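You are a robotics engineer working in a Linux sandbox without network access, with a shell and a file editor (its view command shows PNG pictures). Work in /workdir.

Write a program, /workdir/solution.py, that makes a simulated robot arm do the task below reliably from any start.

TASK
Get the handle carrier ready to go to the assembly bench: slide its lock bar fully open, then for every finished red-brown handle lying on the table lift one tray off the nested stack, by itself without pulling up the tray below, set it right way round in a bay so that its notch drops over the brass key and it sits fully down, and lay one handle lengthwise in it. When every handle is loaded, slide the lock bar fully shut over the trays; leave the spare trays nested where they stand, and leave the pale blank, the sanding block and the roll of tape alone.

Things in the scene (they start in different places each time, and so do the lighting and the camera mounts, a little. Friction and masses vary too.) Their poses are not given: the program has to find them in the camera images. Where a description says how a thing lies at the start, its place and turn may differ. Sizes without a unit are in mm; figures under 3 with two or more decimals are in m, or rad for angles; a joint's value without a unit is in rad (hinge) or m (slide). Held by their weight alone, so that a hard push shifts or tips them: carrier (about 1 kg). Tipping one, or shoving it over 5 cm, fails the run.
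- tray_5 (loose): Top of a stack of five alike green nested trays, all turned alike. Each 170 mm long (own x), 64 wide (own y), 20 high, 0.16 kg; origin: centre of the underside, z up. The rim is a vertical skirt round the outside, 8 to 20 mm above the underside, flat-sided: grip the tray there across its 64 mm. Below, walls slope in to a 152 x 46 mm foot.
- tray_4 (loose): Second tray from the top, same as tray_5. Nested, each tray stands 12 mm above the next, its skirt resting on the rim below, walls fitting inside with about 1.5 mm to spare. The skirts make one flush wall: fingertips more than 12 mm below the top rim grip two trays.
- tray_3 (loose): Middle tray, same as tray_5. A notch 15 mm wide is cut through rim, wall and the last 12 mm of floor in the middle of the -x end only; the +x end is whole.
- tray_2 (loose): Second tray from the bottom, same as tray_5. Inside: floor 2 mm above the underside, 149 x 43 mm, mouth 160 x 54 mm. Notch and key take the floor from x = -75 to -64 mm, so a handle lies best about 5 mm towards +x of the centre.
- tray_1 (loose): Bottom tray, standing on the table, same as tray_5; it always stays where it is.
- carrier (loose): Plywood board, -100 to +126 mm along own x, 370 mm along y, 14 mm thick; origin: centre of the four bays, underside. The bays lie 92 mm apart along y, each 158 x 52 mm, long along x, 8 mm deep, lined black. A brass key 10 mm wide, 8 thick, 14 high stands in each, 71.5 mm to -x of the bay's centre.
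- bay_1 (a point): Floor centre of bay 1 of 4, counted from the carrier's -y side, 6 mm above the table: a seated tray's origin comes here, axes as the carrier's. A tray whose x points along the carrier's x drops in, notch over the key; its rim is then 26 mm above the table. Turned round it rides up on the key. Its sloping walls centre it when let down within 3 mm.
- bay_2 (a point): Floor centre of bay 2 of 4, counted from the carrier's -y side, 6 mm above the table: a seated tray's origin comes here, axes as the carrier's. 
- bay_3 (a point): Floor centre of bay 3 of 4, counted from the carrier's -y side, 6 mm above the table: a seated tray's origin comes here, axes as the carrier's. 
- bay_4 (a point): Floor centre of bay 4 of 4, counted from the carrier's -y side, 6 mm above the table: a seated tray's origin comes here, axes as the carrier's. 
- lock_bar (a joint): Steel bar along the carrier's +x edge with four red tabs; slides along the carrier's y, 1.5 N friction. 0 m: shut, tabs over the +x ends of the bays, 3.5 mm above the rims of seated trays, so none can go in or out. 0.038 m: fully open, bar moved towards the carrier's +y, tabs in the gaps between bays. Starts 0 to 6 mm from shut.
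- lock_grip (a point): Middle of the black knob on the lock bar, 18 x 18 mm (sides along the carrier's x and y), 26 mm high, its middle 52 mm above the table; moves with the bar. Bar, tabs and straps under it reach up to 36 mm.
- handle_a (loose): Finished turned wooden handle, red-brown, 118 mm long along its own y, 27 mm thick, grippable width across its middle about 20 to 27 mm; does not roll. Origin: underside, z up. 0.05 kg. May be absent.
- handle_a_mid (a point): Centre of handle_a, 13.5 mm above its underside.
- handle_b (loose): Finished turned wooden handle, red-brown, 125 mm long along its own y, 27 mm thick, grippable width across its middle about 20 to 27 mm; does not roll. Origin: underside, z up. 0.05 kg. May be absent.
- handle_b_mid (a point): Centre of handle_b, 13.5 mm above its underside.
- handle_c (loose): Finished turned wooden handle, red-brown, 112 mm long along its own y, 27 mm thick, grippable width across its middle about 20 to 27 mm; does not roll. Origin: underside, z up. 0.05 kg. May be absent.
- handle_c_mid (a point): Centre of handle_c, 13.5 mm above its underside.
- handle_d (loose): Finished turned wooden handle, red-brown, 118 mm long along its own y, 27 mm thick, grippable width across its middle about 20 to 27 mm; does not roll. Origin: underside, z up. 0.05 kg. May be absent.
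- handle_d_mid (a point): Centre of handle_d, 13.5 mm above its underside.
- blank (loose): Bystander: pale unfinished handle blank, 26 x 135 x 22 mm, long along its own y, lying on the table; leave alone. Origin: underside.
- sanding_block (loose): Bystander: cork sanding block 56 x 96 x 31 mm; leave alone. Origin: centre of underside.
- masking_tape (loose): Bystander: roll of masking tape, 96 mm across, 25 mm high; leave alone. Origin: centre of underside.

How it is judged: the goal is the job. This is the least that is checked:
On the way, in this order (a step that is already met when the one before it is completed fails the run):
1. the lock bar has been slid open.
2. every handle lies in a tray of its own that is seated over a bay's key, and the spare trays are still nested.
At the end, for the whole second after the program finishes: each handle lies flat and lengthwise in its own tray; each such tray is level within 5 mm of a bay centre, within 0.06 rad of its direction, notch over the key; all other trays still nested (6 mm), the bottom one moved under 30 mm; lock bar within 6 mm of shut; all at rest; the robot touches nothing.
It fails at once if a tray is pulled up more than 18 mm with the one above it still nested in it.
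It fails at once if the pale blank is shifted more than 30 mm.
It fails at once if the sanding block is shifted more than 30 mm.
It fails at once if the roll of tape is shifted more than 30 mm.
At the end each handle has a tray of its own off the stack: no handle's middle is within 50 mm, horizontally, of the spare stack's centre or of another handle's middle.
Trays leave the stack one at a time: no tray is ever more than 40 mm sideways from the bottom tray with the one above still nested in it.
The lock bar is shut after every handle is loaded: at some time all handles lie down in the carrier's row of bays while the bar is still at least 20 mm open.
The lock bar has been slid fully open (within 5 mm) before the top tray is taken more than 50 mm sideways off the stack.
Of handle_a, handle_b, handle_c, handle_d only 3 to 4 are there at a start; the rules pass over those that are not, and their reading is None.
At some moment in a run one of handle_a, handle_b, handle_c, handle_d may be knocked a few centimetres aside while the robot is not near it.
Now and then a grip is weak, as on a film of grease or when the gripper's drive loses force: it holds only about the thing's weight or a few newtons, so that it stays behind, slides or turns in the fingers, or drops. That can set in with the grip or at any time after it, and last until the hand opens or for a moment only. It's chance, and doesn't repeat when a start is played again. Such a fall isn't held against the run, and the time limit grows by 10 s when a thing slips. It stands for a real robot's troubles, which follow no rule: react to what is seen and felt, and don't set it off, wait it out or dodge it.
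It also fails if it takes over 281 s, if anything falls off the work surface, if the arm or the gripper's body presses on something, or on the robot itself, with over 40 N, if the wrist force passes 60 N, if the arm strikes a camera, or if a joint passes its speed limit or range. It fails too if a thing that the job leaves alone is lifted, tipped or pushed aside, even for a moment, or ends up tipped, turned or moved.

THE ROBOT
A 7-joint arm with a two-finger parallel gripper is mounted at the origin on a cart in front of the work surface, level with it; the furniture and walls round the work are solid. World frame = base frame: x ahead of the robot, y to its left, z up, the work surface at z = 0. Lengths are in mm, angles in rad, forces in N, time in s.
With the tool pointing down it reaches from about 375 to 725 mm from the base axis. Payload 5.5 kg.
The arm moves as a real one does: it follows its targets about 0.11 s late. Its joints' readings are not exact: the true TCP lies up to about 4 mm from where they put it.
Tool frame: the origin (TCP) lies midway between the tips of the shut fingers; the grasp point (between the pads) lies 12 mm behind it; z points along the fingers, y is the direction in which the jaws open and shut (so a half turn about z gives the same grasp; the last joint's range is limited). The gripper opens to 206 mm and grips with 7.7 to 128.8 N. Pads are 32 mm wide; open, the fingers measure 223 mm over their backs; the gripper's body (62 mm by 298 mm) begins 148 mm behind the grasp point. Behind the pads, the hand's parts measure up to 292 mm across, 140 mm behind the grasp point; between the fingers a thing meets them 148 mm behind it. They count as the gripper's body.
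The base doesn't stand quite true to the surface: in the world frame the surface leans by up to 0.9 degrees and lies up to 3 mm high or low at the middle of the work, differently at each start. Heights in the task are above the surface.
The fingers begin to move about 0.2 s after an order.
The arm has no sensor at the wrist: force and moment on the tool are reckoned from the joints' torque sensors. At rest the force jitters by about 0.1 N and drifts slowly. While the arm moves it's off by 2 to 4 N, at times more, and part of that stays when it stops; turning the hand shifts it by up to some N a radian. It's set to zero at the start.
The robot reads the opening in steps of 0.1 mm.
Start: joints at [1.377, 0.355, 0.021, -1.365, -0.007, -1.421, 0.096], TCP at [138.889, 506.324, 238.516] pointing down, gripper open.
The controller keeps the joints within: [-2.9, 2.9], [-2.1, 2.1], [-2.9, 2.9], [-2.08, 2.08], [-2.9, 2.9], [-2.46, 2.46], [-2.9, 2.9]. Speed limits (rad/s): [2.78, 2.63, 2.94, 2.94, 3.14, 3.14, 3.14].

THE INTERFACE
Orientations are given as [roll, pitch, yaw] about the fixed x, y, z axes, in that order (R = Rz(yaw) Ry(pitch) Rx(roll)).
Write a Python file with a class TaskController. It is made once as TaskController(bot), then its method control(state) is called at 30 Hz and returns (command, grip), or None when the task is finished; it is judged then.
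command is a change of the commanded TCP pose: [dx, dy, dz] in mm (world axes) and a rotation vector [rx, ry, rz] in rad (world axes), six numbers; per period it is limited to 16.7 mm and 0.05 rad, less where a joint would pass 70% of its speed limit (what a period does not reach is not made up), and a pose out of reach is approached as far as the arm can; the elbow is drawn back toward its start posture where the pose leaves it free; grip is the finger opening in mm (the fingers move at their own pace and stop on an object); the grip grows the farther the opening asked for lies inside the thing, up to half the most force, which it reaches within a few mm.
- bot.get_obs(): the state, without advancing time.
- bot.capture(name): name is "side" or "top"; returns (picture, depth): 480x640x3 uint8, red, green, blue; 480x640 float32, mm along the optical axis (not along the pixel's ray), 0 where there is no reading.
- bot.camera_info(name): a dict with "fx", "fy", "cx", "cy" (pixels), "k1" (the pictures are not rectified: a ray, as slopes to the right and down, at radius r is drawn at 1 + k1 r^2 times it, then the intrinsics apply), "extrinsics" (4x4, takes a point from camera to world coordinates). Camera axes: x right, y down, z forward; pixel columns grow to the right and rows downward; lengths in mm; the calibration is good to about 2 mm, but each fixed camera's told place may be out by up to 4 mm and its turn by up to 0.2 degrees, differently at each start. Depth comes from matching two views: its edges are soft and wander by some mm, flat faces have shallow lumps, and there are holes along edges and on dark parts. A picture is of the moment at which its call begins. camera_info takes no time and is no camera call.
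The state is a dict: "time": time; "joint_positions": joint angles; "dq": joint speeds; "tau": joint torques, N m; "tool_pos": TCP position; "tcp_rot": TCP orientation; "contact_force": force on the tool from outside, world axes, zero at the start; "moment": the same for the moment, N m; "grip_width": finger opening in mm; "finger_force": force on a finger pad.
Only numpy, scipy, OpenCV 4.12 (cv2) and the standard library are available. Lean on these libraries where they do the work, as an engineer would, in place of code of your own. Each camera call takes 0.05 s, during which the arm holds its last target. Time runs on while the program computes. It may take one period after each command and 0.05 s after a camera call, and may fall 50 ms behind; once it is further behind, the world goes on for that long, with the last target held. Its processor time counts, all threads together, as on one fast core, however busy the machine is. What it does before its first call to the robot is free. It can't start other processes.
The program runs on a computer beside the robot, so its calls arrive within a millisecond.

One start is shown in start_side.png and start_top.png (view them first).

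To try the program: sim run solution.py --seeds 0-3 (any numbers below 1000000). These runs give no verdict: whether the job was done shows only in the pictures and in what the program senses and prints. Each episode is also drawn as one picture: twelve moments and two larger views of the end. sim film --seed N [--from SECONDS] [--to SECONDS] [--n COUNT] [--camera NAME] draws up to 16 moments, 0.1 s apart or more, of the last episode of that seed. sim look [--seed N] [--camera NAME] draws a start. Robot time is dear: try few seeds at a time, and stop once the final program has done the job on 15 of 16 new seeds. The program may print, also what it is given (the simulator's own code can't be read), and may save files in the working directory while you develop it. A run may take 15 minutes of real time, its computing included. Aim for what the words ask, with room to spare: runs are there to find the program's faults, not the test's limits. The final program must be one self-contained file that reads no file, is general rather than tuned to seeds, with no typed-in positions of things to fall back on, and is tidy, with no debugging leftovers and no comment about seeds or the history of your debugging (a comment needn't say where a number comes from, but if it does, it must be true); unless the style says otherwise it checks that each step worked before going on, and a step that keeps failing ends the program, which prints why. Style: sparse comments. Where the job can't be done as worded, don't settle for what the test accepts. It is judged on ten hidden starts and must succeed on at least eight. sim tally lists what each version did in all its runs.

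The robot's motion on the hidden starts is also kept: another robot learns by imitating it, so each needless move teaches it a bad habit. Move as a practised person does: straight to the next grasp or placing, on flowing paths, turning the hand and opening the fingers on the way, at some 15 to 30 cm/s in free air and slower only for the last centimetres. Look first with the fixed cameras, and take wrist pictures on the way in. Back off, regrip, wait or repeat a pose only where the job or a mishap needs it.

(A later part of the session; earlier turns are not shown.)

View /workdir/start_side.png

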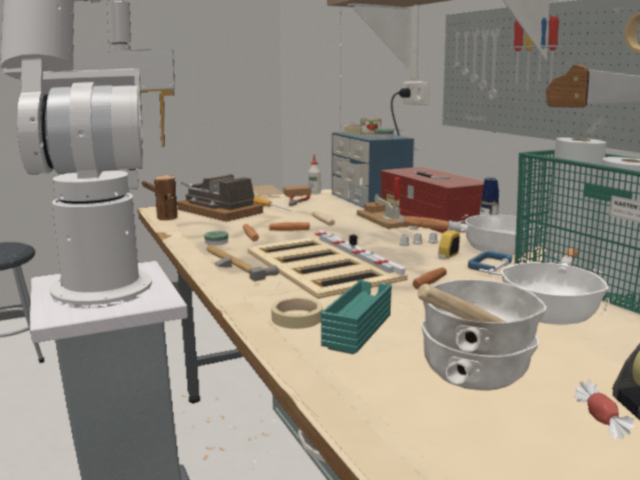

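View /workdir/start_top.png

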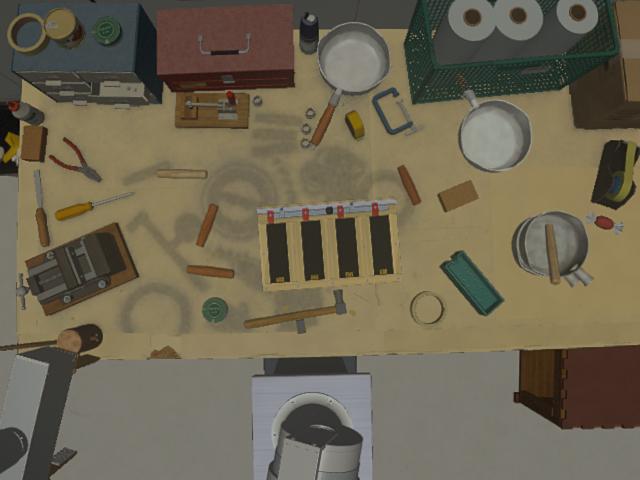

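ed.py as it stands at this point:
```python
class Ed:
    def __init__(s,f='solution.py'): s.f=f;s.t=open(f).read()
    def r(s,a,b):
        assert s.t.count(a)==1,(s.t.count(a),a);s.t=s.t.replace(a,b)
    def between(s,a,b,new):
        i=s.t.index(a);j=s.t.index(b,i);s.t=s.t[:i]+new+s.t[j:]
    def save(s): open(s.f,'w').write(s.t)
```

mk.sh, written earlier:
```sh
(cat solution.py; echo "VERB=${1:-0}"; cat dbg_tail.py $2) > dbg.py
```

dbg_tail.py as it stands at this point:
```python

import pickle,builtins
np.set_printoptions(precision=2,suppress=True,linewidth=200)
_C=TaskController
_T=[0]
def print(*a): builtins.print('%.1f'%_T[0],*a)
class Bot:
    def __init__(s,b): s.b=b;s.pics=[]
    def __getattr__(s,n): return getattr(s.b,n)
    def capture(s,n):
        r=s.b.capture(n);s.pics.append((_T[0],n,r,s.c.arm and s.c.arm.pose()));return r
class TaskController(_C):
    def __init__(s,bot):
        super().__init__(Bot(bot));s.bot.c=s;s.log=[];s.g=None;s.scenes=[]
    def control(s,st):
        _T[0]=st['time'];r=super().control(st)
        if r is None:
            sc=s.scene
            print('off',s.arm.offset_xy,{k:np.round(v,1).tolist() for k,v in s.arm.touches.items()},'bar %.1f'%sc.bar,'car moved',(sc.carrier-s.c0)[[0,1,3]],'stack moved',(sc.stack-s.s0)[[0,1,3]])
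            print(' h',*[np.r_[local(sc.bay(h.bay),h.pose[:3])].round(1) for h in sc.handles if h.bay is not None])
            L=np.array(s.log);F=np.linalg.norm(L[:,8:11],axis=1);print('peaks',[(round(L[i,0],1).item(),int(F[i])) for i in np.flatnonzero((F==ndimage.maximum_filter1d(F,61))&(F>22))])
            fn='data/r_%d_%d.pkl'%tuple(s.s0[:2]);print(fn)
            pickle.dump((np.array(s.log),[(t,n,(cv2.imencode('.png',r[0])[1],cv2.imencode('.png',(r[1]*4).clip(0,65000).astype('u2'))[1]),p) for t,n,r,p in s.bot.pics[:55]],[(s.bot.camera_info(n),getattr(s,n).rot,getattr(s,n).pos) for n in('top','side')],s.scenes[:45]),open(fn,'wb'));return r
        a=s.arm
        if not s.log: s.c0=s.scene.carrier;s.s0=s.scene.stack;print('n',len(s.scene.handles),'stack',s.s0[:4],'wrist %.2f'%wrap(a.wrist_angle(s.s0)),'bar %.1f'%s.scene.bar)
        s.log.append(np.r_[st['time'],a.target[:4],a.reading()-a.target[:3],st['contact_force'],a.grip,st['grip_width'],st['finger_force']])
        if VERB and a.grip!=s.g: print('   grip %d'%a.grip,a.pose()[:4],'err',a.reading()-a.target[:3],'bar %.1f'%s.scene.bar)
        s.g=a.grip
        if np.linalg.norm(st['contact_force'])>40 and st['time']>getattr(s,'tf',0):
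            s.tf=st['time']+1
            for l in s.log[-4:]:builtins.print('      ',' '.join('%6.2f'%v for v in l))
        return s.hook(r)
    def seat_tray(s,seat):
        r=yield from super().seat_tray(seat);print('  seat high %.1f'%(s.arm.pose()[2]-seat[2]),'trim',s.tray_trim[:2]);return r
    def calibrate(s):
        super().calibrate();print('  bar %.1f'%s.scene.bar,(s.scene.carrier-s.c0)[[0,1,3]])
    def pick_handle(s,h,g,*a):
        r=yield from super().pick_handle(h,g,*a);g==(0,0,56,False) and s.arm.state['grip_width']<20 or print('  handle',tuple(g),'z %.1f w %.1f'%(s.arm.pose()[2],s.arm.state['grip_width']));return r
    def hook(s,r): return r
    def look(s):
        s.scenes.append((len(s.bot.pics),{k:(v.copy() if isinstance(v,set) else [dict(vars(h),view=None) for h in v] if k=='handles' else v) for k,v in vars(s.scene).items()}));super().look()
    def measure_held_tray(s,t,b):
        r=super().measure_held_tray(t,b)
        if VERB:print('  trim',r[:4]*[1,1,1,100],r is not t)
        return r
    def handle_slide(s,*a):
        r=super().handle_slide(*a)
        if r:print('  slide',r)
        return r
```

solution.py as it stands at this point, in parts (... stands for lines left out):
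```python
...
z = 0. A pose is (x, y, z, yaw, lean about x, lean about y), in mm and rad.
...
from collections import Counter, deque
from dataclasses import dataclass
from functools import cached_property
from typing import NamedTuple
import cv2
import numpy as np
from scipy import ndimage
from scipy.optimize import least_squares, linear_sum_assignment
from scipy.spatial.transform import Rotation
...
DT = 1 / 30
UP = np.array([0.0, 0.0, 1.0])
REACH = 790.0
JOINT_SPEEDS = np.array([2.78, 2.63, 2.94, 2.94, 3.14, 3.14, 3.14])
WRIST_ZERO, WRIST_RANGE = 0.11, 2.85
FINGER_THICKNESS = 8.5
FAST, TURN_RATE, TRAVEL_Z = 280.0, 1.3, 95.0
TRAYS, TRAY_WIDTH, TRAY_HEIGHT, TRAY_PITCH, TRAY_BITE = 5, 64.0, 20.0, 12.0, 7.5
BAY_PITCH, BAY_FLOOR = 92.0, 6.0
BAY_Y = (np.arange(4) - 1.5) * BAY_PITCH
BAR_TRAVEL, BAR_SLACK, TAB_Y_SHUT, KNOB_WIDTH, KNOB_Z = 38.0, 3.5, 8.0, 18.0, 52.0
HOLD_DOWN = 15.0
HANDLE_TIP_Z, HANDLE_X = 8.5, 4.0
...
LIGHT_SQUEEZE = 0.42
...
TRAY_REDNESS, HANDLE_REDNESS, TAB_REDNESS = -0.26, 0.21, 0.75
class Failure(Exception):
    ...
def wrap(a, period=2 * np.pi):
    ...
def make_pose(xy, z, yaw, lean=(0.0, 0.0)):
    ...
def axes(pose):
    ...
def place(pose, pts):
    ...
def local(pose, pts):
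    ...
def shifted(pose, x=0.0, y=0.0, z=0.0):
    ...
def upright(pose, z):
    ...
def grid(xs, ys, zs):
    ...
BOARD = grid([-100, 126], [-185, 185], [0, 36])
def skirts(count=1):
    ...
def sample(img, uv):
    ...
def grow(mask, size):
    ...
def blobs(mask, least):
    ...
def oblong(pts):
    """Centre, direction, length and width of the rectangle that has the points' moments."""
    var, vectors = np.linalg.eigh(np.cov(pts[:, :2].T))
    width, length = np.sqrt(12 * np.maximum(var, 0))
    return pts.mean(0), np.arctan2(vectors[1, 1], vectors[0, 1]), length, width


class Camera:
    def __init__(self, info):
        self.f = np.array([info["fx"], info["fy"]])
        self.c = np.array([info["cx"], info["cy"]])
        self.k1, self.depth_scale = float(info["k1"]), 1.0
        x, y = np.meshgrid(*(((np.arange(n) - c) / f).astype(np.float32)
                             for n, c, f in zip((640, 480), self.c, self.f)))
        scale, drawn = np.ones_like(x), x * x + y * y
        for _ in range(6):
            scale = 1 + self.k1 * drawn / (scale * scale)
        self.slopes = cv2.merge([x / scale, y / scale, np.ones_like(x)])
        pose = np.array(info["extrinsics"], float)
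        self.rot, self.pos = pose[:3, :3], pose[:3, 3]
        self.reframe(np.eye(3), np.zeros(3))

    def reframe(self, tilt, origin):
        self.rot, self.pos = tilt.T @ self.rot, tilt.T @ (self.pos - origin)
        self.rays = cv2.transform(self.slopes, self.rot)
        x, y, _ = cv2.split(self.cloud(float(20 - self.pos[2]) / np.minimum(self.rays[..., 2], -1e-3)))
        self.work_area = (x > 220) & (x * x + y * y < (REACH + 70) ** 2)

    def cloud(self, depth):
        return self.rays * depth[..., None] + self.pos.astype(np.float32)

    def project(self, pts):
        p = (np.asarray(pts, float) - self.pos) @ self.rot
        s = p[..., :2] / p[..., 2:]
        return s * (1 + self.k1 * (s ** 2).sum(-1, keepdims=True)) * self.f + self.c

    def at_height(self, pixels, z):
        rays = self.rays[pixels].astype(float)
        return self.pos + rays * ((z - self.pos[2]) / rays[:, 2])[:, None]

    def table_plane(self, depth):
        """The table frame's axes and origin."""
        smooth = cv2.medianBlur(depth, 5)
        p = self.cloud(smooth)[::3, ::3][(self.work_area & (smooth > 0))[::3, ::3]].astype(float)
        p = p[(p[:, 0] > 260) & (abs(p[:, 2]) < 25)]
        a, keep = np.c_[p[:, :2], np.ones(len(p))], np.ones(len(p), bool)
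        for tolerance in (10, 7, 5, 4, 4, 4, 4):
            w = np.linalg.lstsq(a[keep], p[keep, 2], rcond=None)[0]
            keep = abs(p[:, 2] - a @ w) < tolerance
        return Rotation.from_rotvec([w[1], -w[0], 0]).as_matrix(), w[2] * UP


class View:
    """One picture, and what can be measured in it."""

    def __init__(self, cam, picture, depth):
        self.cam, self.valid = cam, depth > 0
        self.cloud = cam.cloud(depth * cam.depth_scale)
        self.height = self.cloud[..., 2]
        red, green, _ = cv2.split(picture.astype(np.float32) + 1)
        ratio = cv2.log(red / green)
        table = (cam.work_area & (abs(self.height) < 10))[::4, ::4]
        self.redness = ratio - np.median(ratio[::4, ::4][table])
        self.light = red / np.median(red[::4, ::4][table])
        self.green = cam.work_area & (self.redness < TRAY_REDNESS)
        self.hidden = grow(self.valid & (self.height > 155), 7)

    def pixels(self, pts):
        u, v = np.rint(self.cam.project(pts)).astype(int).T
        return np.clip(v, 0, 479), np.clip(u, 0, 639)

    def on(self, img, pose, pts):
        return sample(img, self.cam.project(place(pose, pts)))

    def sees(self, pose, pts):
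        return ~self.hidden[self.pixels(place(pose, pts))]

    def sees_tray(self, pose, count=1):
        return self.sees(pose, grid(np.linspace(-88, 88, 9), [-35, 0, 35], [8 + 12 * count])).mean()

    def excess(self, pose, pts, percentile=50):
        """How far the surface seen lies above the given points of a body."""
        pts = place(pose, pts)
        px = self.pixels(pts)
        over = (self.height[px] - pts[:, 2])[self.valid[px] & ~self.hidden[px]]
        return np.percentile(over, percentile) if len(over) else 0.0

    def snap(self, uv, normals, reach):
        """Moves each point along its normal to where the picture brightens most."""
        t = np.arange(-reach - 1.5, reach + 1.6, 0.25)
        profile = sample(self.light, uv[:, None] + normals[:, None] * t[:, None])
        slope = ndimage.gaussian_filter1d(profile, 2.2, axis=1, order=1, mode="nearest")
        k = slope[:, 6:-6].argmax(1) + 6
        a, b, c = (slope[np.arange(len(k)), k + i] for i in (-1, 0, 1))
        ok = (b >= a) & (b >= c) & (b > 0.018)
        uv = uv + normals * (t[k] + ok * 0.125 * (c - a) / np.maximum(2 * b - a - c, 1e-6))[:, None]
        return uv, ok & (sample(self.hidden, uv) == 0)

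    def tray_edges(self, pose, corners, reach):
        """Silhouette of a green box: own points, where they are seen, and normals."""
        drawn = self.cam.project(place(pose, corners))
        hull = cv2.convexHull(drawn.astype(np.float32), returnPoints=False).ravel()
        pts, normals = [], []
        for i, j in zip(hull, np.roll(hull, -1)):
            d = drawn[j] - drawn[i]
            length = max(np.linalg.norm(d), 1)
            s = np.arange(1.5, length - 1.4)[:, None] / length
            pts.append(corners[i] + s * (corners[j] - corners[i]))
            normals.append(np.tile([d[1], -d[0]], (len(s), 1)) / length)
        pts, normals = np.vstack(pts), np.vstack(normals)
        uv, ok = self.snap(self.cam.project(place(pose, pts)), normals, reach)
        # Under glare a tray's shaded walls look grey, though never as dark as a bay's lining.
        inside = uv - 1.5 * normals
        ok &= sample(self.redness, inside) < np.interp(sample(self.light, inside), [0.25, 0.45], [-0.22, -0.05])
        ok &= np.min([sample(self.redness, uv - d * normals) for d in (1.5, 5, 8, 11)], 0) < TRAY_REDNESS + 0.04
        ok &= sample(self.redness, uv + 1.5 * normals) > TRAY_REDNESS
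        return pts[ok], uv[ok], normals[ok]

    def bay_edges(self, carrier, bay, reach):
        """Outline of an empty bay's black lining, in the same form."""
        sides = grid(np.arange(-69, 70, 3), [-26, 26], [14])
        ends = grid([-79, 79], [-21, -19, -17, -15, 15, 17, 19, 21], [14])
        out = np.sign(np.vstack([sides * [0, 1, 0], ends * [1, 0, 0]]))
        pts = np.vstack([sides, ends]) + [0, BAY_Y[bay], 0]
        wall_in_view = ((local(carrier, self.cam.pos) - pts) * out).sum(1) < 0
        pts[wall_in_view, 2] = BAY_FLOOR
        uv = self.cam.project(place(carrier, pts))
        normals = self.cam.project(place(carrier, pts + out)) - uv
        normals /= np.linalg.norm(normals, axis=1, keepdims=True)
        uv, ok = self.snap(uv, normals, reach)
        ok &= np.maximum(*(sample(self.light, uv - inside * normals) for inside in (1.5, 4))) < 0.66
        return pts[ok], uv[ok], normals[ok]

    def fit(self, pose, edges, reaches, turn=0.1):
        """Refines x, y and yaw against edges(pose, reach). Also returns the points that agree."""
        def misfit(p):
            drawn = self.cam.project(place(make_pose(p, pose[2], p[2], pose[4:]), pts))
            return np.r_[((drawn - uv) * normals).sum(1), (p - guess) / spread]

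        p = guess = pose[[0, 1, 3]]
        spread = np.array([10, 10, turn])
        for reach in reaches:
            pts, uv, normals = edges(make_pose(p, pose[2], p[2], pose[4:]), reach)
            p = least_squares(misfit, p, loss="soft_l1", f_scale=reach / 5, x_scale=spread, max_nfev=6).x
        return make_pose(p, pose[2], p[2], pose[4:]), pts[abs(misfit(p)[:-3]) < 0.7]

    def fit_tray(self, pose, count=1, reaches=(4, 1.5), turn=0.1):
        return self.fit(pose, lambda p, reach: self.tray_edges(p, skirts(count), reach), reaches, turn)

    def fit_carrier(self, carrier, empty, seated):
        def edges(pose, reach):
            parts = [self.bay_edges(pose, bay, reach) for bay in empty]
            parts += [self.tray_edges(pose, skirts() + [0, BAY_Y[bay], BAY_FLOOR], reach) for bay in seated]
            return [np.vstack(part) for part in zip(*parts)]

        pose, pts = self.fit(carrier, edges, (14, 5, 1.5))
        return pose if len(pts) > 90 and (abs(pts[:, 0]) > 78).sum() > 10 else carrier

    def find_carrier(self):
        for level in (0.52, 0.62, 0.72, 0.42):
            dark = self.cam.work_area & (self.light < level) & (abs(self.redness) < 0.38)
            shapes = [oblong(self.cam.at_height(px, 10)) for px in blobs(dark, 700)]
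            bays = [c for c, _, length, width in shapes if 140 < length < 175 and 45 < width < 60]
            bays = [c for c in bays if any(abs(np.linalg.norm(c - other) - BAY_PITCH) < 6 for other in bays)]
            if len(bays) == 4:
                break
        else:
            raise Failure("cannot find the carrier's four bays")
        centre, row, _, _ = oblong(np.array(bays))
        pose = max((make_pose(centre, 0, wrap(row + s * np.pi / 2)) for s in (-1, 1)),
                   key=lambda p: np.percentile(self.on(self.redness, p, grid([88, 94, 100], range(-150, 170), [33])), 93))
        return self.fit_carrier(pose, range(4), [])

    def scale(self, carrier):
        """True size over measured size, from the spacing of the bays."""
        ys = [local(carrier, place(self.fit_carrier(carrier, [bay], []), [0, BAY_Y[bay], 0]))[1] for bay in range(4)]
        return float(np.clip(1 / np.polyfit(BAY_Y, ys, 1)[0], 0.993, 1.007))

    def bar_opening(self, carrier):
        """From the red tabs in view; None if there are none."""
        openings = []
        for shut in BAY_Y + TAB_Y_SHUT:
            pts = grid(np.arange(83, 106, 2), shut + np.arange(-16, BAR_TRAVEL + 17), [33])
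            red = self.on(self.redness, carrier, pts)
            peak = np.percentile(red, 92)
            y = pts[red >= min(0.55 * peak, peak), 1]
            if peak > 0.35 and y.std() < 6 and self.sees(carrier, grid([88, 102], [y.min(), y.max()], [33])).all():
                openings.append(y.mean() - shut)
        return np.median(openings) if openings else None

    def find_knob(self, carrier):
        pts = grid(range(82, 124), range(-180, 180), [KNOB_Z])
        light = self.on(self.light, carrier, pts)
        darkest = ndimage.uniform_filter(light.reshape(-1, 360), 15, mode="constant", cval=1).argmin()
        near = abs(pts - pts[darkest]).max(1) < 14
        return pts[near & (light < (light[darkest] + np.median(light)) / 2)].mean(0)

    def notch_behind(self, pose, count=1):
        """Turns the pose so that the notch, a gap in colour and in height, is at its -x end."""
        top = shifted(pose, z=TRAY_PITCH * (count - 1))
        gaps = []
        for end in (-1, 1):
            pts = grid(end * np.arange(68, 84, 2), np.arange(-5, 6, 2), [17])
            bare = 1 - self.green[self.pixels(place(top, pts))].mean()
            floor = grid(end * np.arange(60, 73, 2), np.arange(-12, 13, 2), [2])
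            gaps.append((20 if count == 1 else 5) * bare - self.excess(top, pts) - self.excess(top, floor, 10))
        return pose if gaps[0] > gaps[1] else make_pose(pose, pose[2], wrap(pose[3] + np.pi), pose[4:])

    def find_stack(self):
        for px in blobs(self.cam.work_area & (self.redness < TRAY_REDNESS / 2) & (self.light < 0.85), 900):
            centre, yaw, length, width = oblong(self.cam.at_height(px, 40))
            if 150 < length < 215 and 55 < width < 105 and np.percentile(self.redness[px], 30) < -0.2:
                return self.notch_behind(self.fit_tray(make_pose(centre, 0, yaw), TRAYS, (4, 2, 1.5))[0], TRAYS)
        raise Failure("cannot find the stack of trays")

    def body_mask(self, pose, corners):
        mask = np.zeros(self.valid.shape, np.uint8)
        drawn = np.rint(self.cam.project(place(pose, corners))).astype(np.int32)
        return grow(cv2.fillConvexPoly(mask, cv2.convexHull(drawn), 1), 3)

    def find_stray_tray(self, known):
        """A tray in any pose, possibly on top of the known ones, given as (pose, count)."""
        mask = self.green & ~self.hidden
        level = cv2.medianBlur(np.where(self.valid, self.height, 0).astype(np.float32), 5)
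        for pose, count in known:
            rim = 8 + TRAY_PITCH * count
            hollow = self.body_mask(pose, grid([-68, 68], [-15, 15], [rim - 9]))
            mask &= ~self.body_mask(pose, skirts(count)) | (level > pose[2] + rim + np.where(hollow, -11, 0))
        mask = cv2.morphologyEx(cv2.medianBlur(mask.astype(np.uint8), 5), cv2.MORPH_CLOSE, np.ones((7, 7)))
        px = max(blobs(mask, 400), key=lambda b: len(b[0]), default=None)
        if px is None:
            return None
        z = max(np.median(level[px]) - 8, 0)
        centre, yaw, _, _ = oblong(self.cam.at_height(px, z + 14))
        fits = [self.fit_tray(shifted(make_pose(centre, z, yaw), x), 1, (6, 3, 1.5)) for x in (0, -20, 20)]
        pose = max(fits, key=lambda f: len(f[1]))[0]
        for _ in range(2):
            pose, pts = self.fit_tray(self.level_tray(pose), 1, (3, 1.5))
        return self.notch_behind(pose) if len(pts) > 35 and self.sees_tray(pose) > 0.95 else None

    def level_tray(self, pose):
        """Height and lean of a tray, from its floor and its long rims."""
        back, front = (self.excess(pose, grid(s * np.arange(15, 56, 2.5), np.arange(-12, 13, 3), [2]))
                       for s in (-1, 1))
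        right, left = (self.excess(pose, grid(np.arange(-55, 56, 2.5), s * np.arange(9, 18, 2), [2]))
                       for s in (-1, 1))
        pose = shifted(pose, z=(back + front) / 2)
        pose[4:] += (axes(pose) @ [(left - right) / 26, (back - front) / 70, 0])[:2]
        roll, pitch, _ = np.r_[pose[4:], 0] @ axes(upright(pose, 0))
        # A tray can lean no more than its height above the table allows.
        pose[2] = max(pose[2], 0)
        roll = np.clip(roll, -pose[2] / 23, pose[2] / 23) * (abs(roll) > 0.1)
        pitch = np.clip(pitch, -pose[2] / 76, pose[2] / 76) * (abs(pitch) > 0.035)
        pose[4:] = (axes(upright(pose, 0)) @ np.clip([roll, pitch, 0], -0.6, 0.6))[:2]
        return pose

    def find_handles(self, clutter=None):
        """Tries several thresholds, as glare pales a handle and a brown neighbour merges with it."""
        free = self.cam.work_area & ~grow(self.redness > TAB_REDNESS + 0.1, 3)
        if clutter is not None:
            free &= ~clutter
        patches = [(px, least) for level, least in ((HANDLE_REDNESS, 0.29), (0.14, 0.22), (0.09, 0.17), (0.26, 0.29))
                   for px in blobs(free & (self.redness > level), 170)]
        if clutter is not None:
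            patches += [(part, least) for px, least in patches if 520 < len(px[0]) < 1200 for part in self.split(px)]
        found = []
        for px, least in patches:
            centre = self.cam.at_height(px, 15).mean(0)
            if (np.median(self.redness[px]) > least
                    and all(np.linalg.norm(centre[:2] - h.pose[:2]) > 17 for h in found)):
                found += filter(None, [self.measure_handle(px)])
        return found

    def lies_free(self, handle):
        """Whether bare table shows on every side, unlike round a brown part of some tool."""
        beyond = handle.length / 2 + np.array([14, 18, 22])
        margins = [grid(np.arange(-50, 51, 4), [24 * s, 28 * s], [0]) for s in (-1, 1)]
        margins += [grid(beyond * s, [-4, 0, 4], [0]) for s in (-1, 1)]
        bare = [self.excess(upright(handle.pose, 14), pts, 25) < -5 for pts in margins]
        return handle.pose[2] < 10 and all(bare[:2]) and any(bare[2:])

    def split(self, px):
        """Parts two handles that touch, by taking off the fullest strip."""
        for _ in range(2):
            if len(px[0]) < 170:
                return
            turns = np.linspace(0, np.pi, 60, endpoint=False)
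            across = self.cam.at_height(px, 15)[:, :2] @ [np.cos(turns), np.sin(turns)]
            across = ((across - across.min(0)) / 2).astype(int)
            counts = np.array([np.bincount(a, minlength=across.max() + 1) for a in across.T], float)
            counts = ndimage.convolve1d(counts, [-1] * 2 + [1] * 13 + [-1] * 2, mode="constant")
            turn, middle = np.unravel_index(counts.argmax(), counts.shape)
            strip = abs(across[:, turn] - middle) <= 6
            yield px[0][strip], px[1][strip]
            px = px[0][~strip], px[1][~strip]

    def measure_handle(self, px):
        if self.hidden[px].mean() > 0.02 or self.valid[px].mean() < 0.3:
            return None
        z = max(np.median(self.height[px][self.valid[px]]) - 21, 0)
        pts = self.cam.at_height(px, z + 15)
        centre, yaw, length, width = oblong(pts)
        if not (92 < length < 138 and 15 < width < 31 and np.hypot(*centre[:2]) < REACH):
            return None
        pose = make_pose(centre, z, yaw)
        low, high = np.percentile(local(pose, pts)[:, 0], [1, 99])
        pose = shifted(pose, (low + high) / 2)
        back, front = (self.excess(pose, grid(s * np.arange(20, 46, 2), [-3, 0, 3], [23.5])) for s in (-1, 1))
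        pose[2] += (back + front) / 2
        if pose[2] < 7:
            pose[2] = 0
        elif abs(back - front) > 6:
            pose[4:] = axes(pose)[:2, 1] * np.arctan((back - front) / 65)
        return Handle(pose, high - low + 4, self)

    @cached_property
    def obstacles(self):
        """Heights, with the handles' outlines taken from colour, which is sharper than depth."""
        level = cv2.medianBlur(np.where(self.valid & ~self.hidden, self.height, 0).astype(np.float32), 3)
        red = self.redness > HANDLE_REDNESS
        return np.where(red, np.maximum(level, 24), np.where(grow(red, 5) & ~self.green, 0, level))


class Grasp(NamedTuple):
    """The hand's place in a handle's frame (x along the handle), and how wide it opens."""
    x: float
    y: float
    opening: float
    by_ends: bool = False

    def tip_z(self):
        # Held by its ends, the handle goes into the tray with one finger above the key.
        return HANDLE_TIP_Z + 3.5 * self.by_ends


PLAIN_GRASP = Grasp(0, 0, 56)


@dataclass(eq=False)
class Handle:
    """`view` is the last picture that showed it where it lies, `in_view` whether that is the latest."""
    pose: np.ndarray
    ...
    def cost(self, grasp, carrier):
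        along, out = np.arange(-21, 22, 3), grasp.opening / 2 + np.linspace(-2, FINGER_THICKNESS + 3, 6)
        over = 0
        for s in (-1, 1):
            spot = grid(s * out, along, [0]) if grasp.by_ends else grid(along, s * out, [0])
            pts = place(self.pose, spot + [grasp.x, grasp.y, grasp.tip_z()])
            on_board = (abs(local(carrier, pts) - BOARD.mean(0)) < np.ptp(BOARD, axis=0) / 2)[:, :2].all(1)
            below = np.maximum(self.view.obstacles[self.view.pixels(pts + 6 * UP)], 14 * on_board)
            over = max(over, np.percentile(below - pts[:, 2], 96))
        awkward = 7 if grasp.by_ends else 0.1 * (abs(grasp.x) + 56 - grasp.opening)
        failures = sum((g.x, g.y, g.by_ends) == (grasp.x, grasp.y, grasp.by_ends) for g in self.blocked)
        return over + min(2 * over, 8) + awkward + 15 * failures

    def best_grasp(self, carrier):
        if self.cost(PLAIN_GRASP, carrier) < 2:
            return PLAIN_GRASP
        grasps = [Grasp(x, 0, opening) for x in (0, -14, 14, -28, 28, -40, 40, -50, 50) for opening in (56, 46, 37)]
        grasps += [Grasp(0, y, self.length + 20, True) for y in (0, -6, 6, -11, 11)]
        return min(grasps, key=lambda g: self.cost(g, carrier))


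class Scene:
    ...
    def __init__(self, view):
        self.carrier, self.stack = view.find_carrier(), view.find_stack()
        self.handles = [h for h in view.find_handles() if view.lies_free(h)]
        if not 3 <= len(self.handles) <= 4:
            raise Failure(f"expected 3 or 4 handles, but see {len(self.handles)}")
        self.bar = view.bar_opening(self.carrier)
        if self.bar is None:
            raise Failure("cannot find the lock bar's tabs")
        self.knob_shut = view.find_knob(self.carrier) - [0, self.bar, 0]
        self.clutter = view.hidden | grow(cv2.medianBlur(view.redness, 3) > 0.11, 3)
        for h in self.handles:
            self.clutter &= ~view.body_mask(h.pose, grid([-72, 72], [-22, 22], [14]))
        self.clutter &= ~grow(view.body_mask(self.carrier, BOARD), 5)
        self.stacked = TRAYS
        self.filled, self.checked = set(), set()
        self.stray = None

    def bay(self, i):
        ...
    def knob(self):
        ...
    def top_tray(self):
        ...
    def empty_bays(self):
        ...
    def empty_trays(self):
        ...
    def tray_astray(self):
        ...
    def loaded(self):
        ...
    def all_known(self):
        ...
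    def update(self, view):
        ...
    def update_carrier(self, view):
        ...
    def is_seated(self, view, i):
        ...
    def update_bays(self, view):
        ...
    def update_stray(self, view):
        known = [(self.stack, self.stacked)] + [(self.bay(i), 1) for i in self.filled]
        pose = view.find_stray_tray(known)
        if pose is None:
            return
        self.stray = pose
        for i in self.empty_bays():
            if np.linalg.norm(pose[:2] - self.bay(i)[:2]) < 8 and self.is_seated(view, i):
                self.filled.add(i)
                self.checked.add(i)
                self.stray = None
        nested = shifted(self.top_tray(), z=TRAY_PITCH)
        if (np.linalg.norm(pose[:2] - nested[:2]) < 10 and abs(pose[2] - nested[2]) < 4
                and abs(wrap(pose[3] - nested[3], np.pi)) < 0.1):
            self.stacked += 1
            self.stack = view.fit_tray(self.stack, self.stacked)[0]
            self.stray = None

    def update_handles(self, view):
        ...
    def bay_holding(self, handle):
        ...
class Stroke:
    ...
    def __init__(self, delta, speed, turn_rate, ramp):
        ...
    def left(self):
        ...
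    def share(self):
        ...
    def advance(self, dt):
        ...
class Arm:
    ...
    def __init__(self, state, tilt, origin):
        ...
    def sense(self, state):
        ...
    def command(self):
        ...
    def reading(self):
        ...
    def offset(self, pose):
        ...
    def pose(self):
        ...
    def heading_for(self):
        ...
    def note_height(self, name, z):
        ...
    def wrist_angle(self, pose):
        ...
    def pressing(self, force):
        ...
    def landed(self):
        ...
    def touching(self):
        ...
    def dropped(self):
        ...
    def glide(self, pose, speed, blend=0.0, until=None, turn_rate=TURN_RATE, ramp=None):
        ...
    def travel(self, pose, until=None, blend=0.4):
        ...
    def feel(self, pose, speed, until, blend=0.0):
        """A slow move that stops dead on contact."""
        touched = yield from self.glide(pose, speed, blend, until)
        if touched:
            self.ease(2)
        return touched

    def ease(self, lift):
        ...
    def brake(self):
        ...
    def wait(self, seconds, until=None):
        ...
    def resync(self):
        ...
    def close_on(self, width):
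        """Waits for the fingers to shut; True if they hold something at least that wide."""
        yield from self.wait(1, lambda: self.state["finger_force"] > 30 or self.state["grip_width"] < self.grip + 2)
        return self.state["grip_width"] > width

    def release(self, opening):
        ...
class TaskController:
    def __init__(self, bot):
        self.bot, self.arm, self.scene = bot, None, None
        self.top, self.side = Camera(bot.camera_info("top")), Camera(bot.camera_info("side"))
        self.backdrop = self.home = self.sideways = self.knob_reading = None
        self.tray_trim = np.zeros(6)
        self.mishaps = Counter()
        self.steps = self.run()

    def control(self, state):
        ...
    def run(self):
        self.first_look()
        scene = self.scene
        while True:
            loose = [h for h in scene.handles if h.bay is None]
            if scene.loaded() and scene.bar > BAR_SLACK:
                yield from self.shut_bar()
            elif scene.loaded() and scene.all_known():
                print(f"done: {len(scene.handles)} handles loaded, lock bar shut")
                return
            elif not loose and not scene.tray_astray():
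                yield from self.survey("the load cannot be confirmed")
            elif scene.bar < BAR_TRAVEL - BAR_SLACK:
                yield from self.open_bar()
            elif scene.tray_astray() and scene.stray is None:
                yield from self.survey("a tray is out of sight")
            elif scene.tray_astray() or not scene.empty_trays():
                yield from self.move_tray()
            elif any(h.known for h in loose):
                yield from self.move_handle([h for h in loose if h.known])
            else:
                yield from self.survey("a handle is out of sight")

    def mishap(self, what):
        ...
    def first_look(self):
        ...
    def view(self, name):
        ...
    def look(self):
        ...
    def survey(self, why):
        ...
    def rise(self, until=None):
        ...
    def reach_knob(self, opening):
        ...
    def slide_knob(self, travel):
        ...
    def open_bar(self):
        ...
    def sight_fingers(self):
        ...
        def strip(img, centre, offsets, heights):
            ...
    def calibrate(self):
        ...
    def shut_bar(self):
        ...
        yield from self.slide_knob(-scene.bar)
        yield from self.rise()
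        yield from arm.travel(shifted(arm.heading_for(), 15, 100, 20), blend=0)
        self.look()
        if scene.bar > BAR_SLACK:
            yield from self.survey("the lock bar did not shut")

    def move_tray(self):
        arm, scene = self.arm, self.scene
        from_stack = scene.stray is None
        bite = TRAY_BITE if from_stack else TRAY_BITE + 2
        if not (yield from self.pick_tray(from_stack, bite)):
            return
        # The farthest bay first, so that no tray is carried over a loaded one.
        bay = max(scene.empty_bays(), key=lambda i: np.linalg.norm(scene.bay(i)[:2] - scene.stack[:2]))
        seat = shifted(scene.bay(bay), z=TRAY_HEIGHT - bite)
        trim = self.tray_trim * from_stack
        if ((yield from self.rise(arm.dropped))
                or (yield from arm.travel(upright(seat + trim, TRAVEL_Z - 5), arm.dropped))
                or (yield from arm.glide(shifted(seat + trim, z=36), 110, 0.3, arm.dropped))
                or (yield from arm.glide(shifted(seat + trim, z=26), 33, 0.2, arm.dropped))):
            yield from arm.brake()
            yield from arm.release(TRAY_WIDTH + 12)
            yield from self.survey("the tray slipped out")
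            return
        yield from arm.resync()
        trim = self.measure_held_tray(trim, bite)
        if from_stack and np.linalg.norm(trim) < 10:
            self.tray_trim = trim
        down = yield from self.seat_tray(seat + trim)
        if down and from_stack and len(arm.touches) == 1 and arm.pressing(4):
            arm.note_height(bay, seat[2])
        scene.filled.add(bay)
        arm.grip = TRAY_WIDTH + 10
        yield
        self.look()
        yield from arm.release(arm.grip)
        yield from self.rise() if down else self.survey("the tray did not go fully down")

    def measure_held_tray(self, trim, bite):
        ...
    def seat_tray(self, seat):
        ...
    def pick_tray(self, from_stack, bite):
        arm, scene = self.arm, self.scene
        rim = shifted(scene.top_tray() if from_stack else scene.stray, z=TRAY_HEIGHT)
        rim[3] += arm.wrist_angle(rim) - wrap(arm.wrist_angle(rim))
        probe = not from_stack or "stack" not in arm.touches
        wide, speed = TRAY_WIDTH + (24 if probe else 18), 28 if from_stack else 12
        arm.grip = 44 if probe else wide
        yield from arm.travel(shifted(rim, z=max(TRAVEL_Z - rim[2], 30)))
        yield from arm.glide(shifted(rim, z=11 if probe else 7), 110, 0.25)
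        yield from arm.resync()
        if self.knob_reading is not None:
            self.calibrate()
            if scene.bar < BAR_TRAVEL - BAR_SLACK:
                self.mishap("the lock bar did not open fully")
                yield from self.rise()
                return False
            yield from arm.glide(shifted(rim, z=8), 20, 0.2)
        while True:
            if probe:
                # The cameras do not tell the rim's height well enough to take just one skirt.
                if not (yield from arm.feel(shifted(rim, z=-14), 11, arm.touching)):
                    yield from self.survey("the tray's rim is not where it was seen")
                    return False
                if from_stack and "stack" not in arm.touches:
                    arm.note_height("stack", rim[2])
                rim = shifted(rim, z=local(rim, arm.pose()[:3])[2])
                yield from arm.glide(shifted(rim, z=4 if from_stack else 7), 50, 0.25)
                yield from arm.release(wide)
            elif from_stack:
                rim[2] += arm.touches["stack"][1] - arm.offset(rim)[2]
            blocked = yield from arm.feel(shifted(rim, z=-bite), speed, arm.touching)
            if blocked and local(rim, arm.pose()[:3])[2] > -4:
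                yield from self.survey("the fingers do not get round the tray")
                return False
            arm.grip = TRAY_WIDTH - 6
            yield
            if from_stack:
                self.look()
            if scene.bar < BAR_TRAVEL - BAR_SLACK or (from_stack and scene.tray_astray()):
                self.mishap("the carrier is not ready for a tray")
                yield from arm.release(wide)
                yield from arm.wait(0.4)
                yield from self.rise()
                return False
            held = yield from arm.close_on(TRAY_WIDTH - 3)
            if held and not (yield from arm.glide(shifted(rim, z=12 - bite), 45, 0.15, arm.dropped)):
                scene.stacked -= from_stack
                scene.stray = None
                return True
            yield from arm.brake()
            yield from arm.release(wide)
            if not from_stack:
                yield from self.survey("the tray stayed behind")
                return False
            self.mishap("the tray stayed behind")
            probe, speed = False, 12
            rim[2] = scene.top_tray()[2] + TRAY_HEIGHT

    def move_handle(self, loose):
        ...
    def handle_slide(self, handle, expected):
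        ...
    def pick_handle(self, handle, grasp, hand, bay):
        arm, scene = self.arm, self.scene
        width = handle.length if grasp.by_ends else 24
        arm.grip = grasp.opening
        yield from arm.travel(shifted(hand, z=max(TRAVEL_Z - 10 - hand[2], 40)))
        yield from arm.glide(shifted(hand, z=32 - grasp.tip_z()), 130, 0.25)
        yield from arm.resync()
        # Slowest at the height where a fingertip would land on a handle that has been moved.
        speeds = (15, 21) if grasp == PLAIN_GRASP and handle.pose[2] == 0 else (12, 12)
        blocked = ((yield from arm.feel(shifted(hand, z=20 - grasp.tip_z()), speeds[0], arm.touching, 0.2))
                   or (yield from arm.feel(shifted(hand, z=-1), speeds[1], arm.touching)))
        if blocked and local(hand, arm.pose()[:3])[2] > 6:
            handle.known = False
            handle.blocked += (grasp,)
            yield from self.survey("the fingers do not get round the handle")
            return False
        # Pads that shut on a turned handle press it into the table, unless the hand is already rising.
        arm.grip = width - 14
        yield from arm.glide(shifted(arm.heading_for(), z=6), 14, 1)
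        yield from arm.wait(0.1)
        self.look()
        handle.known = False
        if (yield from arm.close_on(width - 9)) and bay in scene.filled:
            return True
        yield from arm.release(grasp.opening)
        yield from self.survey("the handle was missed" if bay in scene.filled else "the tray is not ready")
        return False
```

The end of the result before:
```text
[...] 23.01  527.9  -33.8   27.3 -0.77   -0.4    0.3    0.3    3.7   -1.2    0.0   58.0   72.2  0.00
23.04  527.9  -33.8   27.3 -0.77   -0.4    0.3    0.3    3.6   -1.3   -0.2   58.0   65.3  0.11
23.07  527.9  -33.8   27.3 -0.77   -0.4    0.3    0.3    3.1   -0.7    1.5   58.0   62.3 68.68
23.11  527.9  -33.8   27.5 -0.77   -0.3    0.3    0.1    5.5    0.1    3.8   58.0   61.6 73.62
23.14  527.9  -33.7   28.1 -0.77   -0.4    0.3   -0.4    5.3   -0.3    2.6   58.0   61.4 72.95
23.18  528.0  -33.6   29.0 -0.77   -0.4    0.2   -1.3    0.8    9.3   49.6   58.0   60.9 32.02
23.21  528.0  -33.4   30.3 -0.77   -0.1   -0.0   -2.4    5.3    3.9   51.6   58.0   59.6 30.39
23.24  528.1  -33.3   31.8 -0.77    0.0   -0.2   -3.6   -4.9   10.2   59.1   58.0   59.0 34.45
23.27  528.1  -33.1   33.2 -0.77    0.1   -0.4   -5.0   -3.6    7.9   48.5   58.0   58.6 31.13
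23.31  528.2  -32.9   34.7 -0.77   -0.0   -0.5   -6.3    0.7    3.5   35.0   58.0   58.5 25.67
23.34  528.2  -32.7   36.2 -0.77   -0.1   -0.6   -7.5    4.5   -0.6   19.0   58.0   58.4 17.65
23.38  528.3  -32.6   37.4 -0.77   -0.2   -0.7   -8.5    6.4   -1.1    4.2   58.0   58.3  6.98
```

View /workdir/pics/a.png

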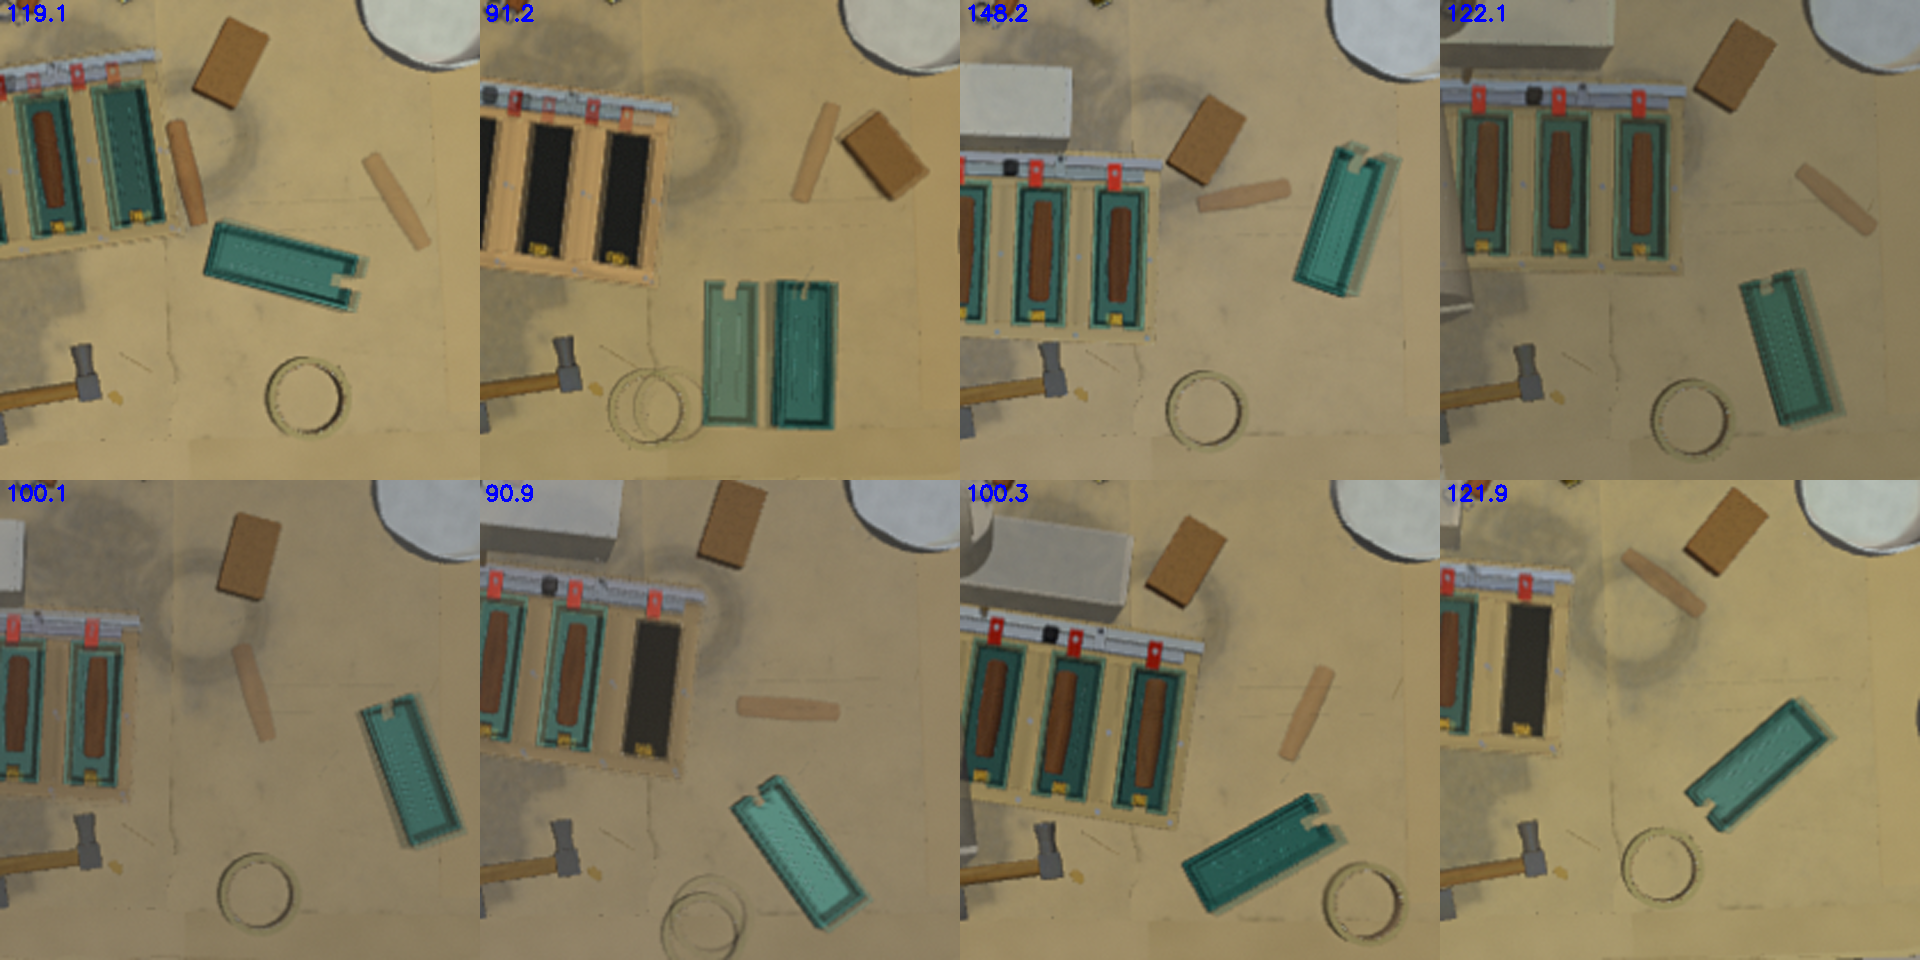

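```bash
cd /workdir; python3 - <<'E'
from ed import Ed
e=Ed()
e.between("    by_ends: bool = False","PLAIN_GRASP =","    tip_z: float = HANDLE_TIP_Z\n    by_ends: bool = False\n\n\n")
e.t=e.t.replace("tip_z()","tip_z")
e.r("        grasps += [Grasp(0, y, self.length + 20, True)","""        # Higher grasps clear the carrier's edge or, with the handle held by its ends, the key.
        grasps += [Grasp(0, 0, opening, 17) for opening in (46, 37)]
        grasps += [Grasp(0, y, self.length + 20, 12, True)""")
e.r('''            below = np.maximum(self.view.obstacles[self.view.pixels(pts + 6 * UP)], 14 * on_board)
''','''            below = self.view.obstacles[self.view.pixels(pts + 6 * UP)]
            below[on_board & (below < 19)] = 14
''')
e.r("0.1 * (abs(grasp.x) + 56 - grasp.opening)","0.1 * (abs(grasp.x) + 56 - grasp.opening) + 5 * (grasp.tip_z > 12)")
e.r("sum((g.x, g.y, g.by_ends) == (grasp.x, grasp.y, grasp.by_ends) for","sum(g._replace(opening=grasp.opening) == grasp for")
e.r("if blocked and local(hand, arm.pose()[:3])[2] > 6:","if blocked and local(handle.pose, arm.pose()[:3])[2] > 17:")
e.r('''        pose = max((make_pose(centre, 0, wrap(row + s * np.pi / 2)) for s in (-1, 1)),
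                   key=lambda p: np.percentile(self.on(self.redness, p, grid([88, 94, 100], range(-150, 170), [33])), 93))''','''        tabs = grid([88, 94, 100], range(-150, 170), [33])
        pose = max((make_pose(centre, 0, wrap(row + s * np.pi / 2)) for s in (-1, 1)),
                   key=lambda p: np.percentile(self.on(self.redness, p, tabs), 93))''')
e.r("    def level_tray",'''    def crowded_side(self, tray):
        """The side, +1 or -1 along the tray's y, that alone leaves no room for a finger, or 0."""
        right, left = (self.excess(tray, grid(range(-18, 19, 3), s * np.arange(43, 53, 3), [12]), 85) > 3
                       for s in (-1, 1))
        return int(left) - int(right)

    def level_tray''')
e.r("        self.stray = pose\n","        self.stray, self.crowded = pose, view.crowded_side(pose)\n")
e.r("set(), set()\n        self.stray = None","set(), set()\n        self.stray, self.crowded = None, 0")
e.r('''            elif scene.tray_astray() or not''','''            elif scene.tray_astray() and scene.crowded and scene.stray[2] < 17 and not self.dragged:
                yield from self.drag_clear()
            elif scene.tray_astray() or not''')
e.r("        self.mishaps = Counter()\n","        self.mishaps, self.dragged = Counter(), False\n")
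e.r('''    def move_tray(self):
        arm, scene = self.arm, self.scene
''','''    def drag_clear(self):
        """Draws a fallen tray away from its neighbour, with the shut fingers inside it."""
        arm, scene = self.arm, self.scene
        inside = shifted(scene.stray, z=12)
        inside[3] += arm.wrist_angle(inside) - wrap(arm.wrist_angle(inside), np.pi)
        clear = np.r_[place(scene.stray, [0, -38 * scene.crowded, 12]), inside[3:]]
        arm.grip, self.dragged = 0, True
        yield from arm.travel(upright(inside, TRAVEL_Z))
        yield from arm.glide(shifted(inside, z=16), 110, 0.25)
        if not (yield from arm.feel(inside, 12, arm.touching)):
            free = arm.state["contact_force"]
            yield from arm.feel(clear, 25, lambda: np.linalg.norm(arm.state["contact_force"] - free) > 8)
        yield from self.survey("the tray lay too close to something")

    def move_tray(self):
        arm, scene = self.arm, self.scene
        self.dragged = False
''')
e.r('''            arm.grip = TRAY_WIDTH - 6
''','''            arm.grip = TRAY_WIDTH - (6 if from_stack else 1.5 * LIGHT_SQUEEZE)
''')
e.r('''                scene.stacked -= from_stack
''','''                arm.grip = TRAY_WIDTH - 6
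                scene.stacked -= from_stack
''')
e.r('''> 30 or self.state["grip_width"] < self.grip + 2)''','''> 12 or self.state["grip_width"] < width)''')
e.r("self.ease(2)","self.ease(3)")
e.r("z=-14), 11, arm.touching","z=-14), 11 if from_stack else 9, arm.touching")
e.r("z=4 if from_stack else 7), 50","z=5 if from_stack else 7), 50")
e.save()
e=Ed('dbg_tail.py');e.r("g==(0,0,56,False)","g==PLAIN_GRASP");e.save()
E
awk 'length>120' solution.py; sh mk.sh 0 inj.py; sim run dbg.py --seeds 14,18 | grep -v drawn
```

```text
seed 14: ran (98.62 s, 0.66 s of it while the program computed)
  peaks (forces smoothed over 0.04 s; joint_speed as a share of its limit): {'wrist_N': 27.59, 'joint_speed': 0.51}
  printed:
    0.1 n 4 stack [ 457.43 -302.11    0.      1.27] wrist -1.75 bar 4.6
    8.7   bar 37.2 [1.04 7.1  0.01]
    12.4 INJECT tray at 14.6
    15.5 the tray slipped out
    21.8 INJECT handle at 23.4
    24.0 the handle slipped out
    29.5 INJECT handle at 31.5
    32.1 the handle did not go fully down
    43.4   seat high -0.4 trim [-3.61  0.28]
    57.0 INJECT tray at 59.6
    59.9   seat high 21.8 trim [-2.48  0.6 ]
    59.9 the tray did not go fully down
    80.6   seat high 0.9 trim [-2.48  0.6 ]
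    85.9   handle (0, 0, 56, 8.5, False) z 7.7 w 27.0
    96.7 done: 4 handles loaded, lock bar shut
    96.7 off [ 0.87 -5.35] {'stack': [-307.1, -5.2], 2: [46.4, -5.5]} bar 0.0 car moved [1.56 5.36 0.  ] stack moved [ 2.93 -0.58  0.01]
    96.7  h [ 5.  -0.4  2.9] [  4.  -10.4  -6. ] [ 7.3 -0.4 -6. ] [ 3.5 -0.5 -6. ]
    96.7 peaks [(4.6, 28), (6.2, 25), (43.5, 29)]
    96.7 data/r_457_-302.pkl
seed 18: ran (190.82 s, 0.98 s of it while the program computed)
  peaks (forces smoothed over 0.04 s; joint_speed as a share of its limit): {'wrist_N': 29.74, 'joint_speed': 0.49}
  printed:
    0.1 n 4 stack [ 355.57 -339.2     0.      3.12] wrist 2.51 bar 5.4
    9.6   bar 37.7 [4.13 7.01 0.  ]
    12.9 INJECT tray at 14.7
    15.6 the tray slipped out
    17.4   stray [526.92 -30.97  14.65  -0.91   0.     0.  ]
    28.1   seat high -1.0 trim [0. 0.]
    32.4 the fingers do not get round the handle
    36.1   handle (14, 0, 56, 8.5, False) z 141.2 w 56.0
    49.4 INJECT tray at 50.0
    50.9 the tray slipped out
    59.9 the tray lay too close to something
    63.2   stray [ 361.58 -241.14    0.     -3.13    0.      0.  ]
    75.1   seat high 29.7 trim [0. 0.]
    75.5 the tray did not go fully down
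    81.3 INJECT handle at 82.0
    82.5 the handle slipped out
    88.2 INJECT handle at 90.3
    90.9 the handle slipped out
    102.8   seat high 4.0 trim [0. 0.]
    107.3 the tray in bay 2 is not seated
    108.1 the tray is not ready
    110.7   handle (0, 0, 56, 8.5, False) z 205.1 w 56.0
    110.7   stray [558.91 -50.35   8.66  -0.12   0.     0.  ]
    121.2   seat high 1.2 trim [0. 0.]
    140.8   seat high 3.2 trim [0. 0.]
    146.2   handle (28, 0, 56, 8.5, False) z 7.7 w 18.7
    147.0 the handle slipped out
    150.3 the tray in bay 1 is not seated
    150.3   stray [ 548.09 -140.32   10.7    -0.11    0.14   -0.08]
    158.4 the tray stayed behind
    161.3   stray [ 547.16 -140.6     9.24   -0.12    0.13   -0.07]
    169.0 the tray stayed behind
    178.2   handle (28, 0, 56, 8.5, False) z 7.5 w 18.7
    188.7 done: 4 handles loaded, lock bar shut
    188.7 off [-2.54 -5.35] {'stack': [-344.1, -0.1], 1: [-55.2, 1.9]} bar -0.0 car moved [3.45 6.36 0.01] stack moved [ 0.21 -0.63  0.01]
    188.7  h [ 4.7 -0.1  2. ] [6.7 0.9 3.2] [ 5.2  0.2 -6. ] [14.4 -9.1  2.2]
    188.7 peaks [(4.6, 27), (28.2, 27), (70.9, 25), (102.8, 24), (185.8, 30)]
    188.7 data/r_355_-339.pkl
2 run
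```

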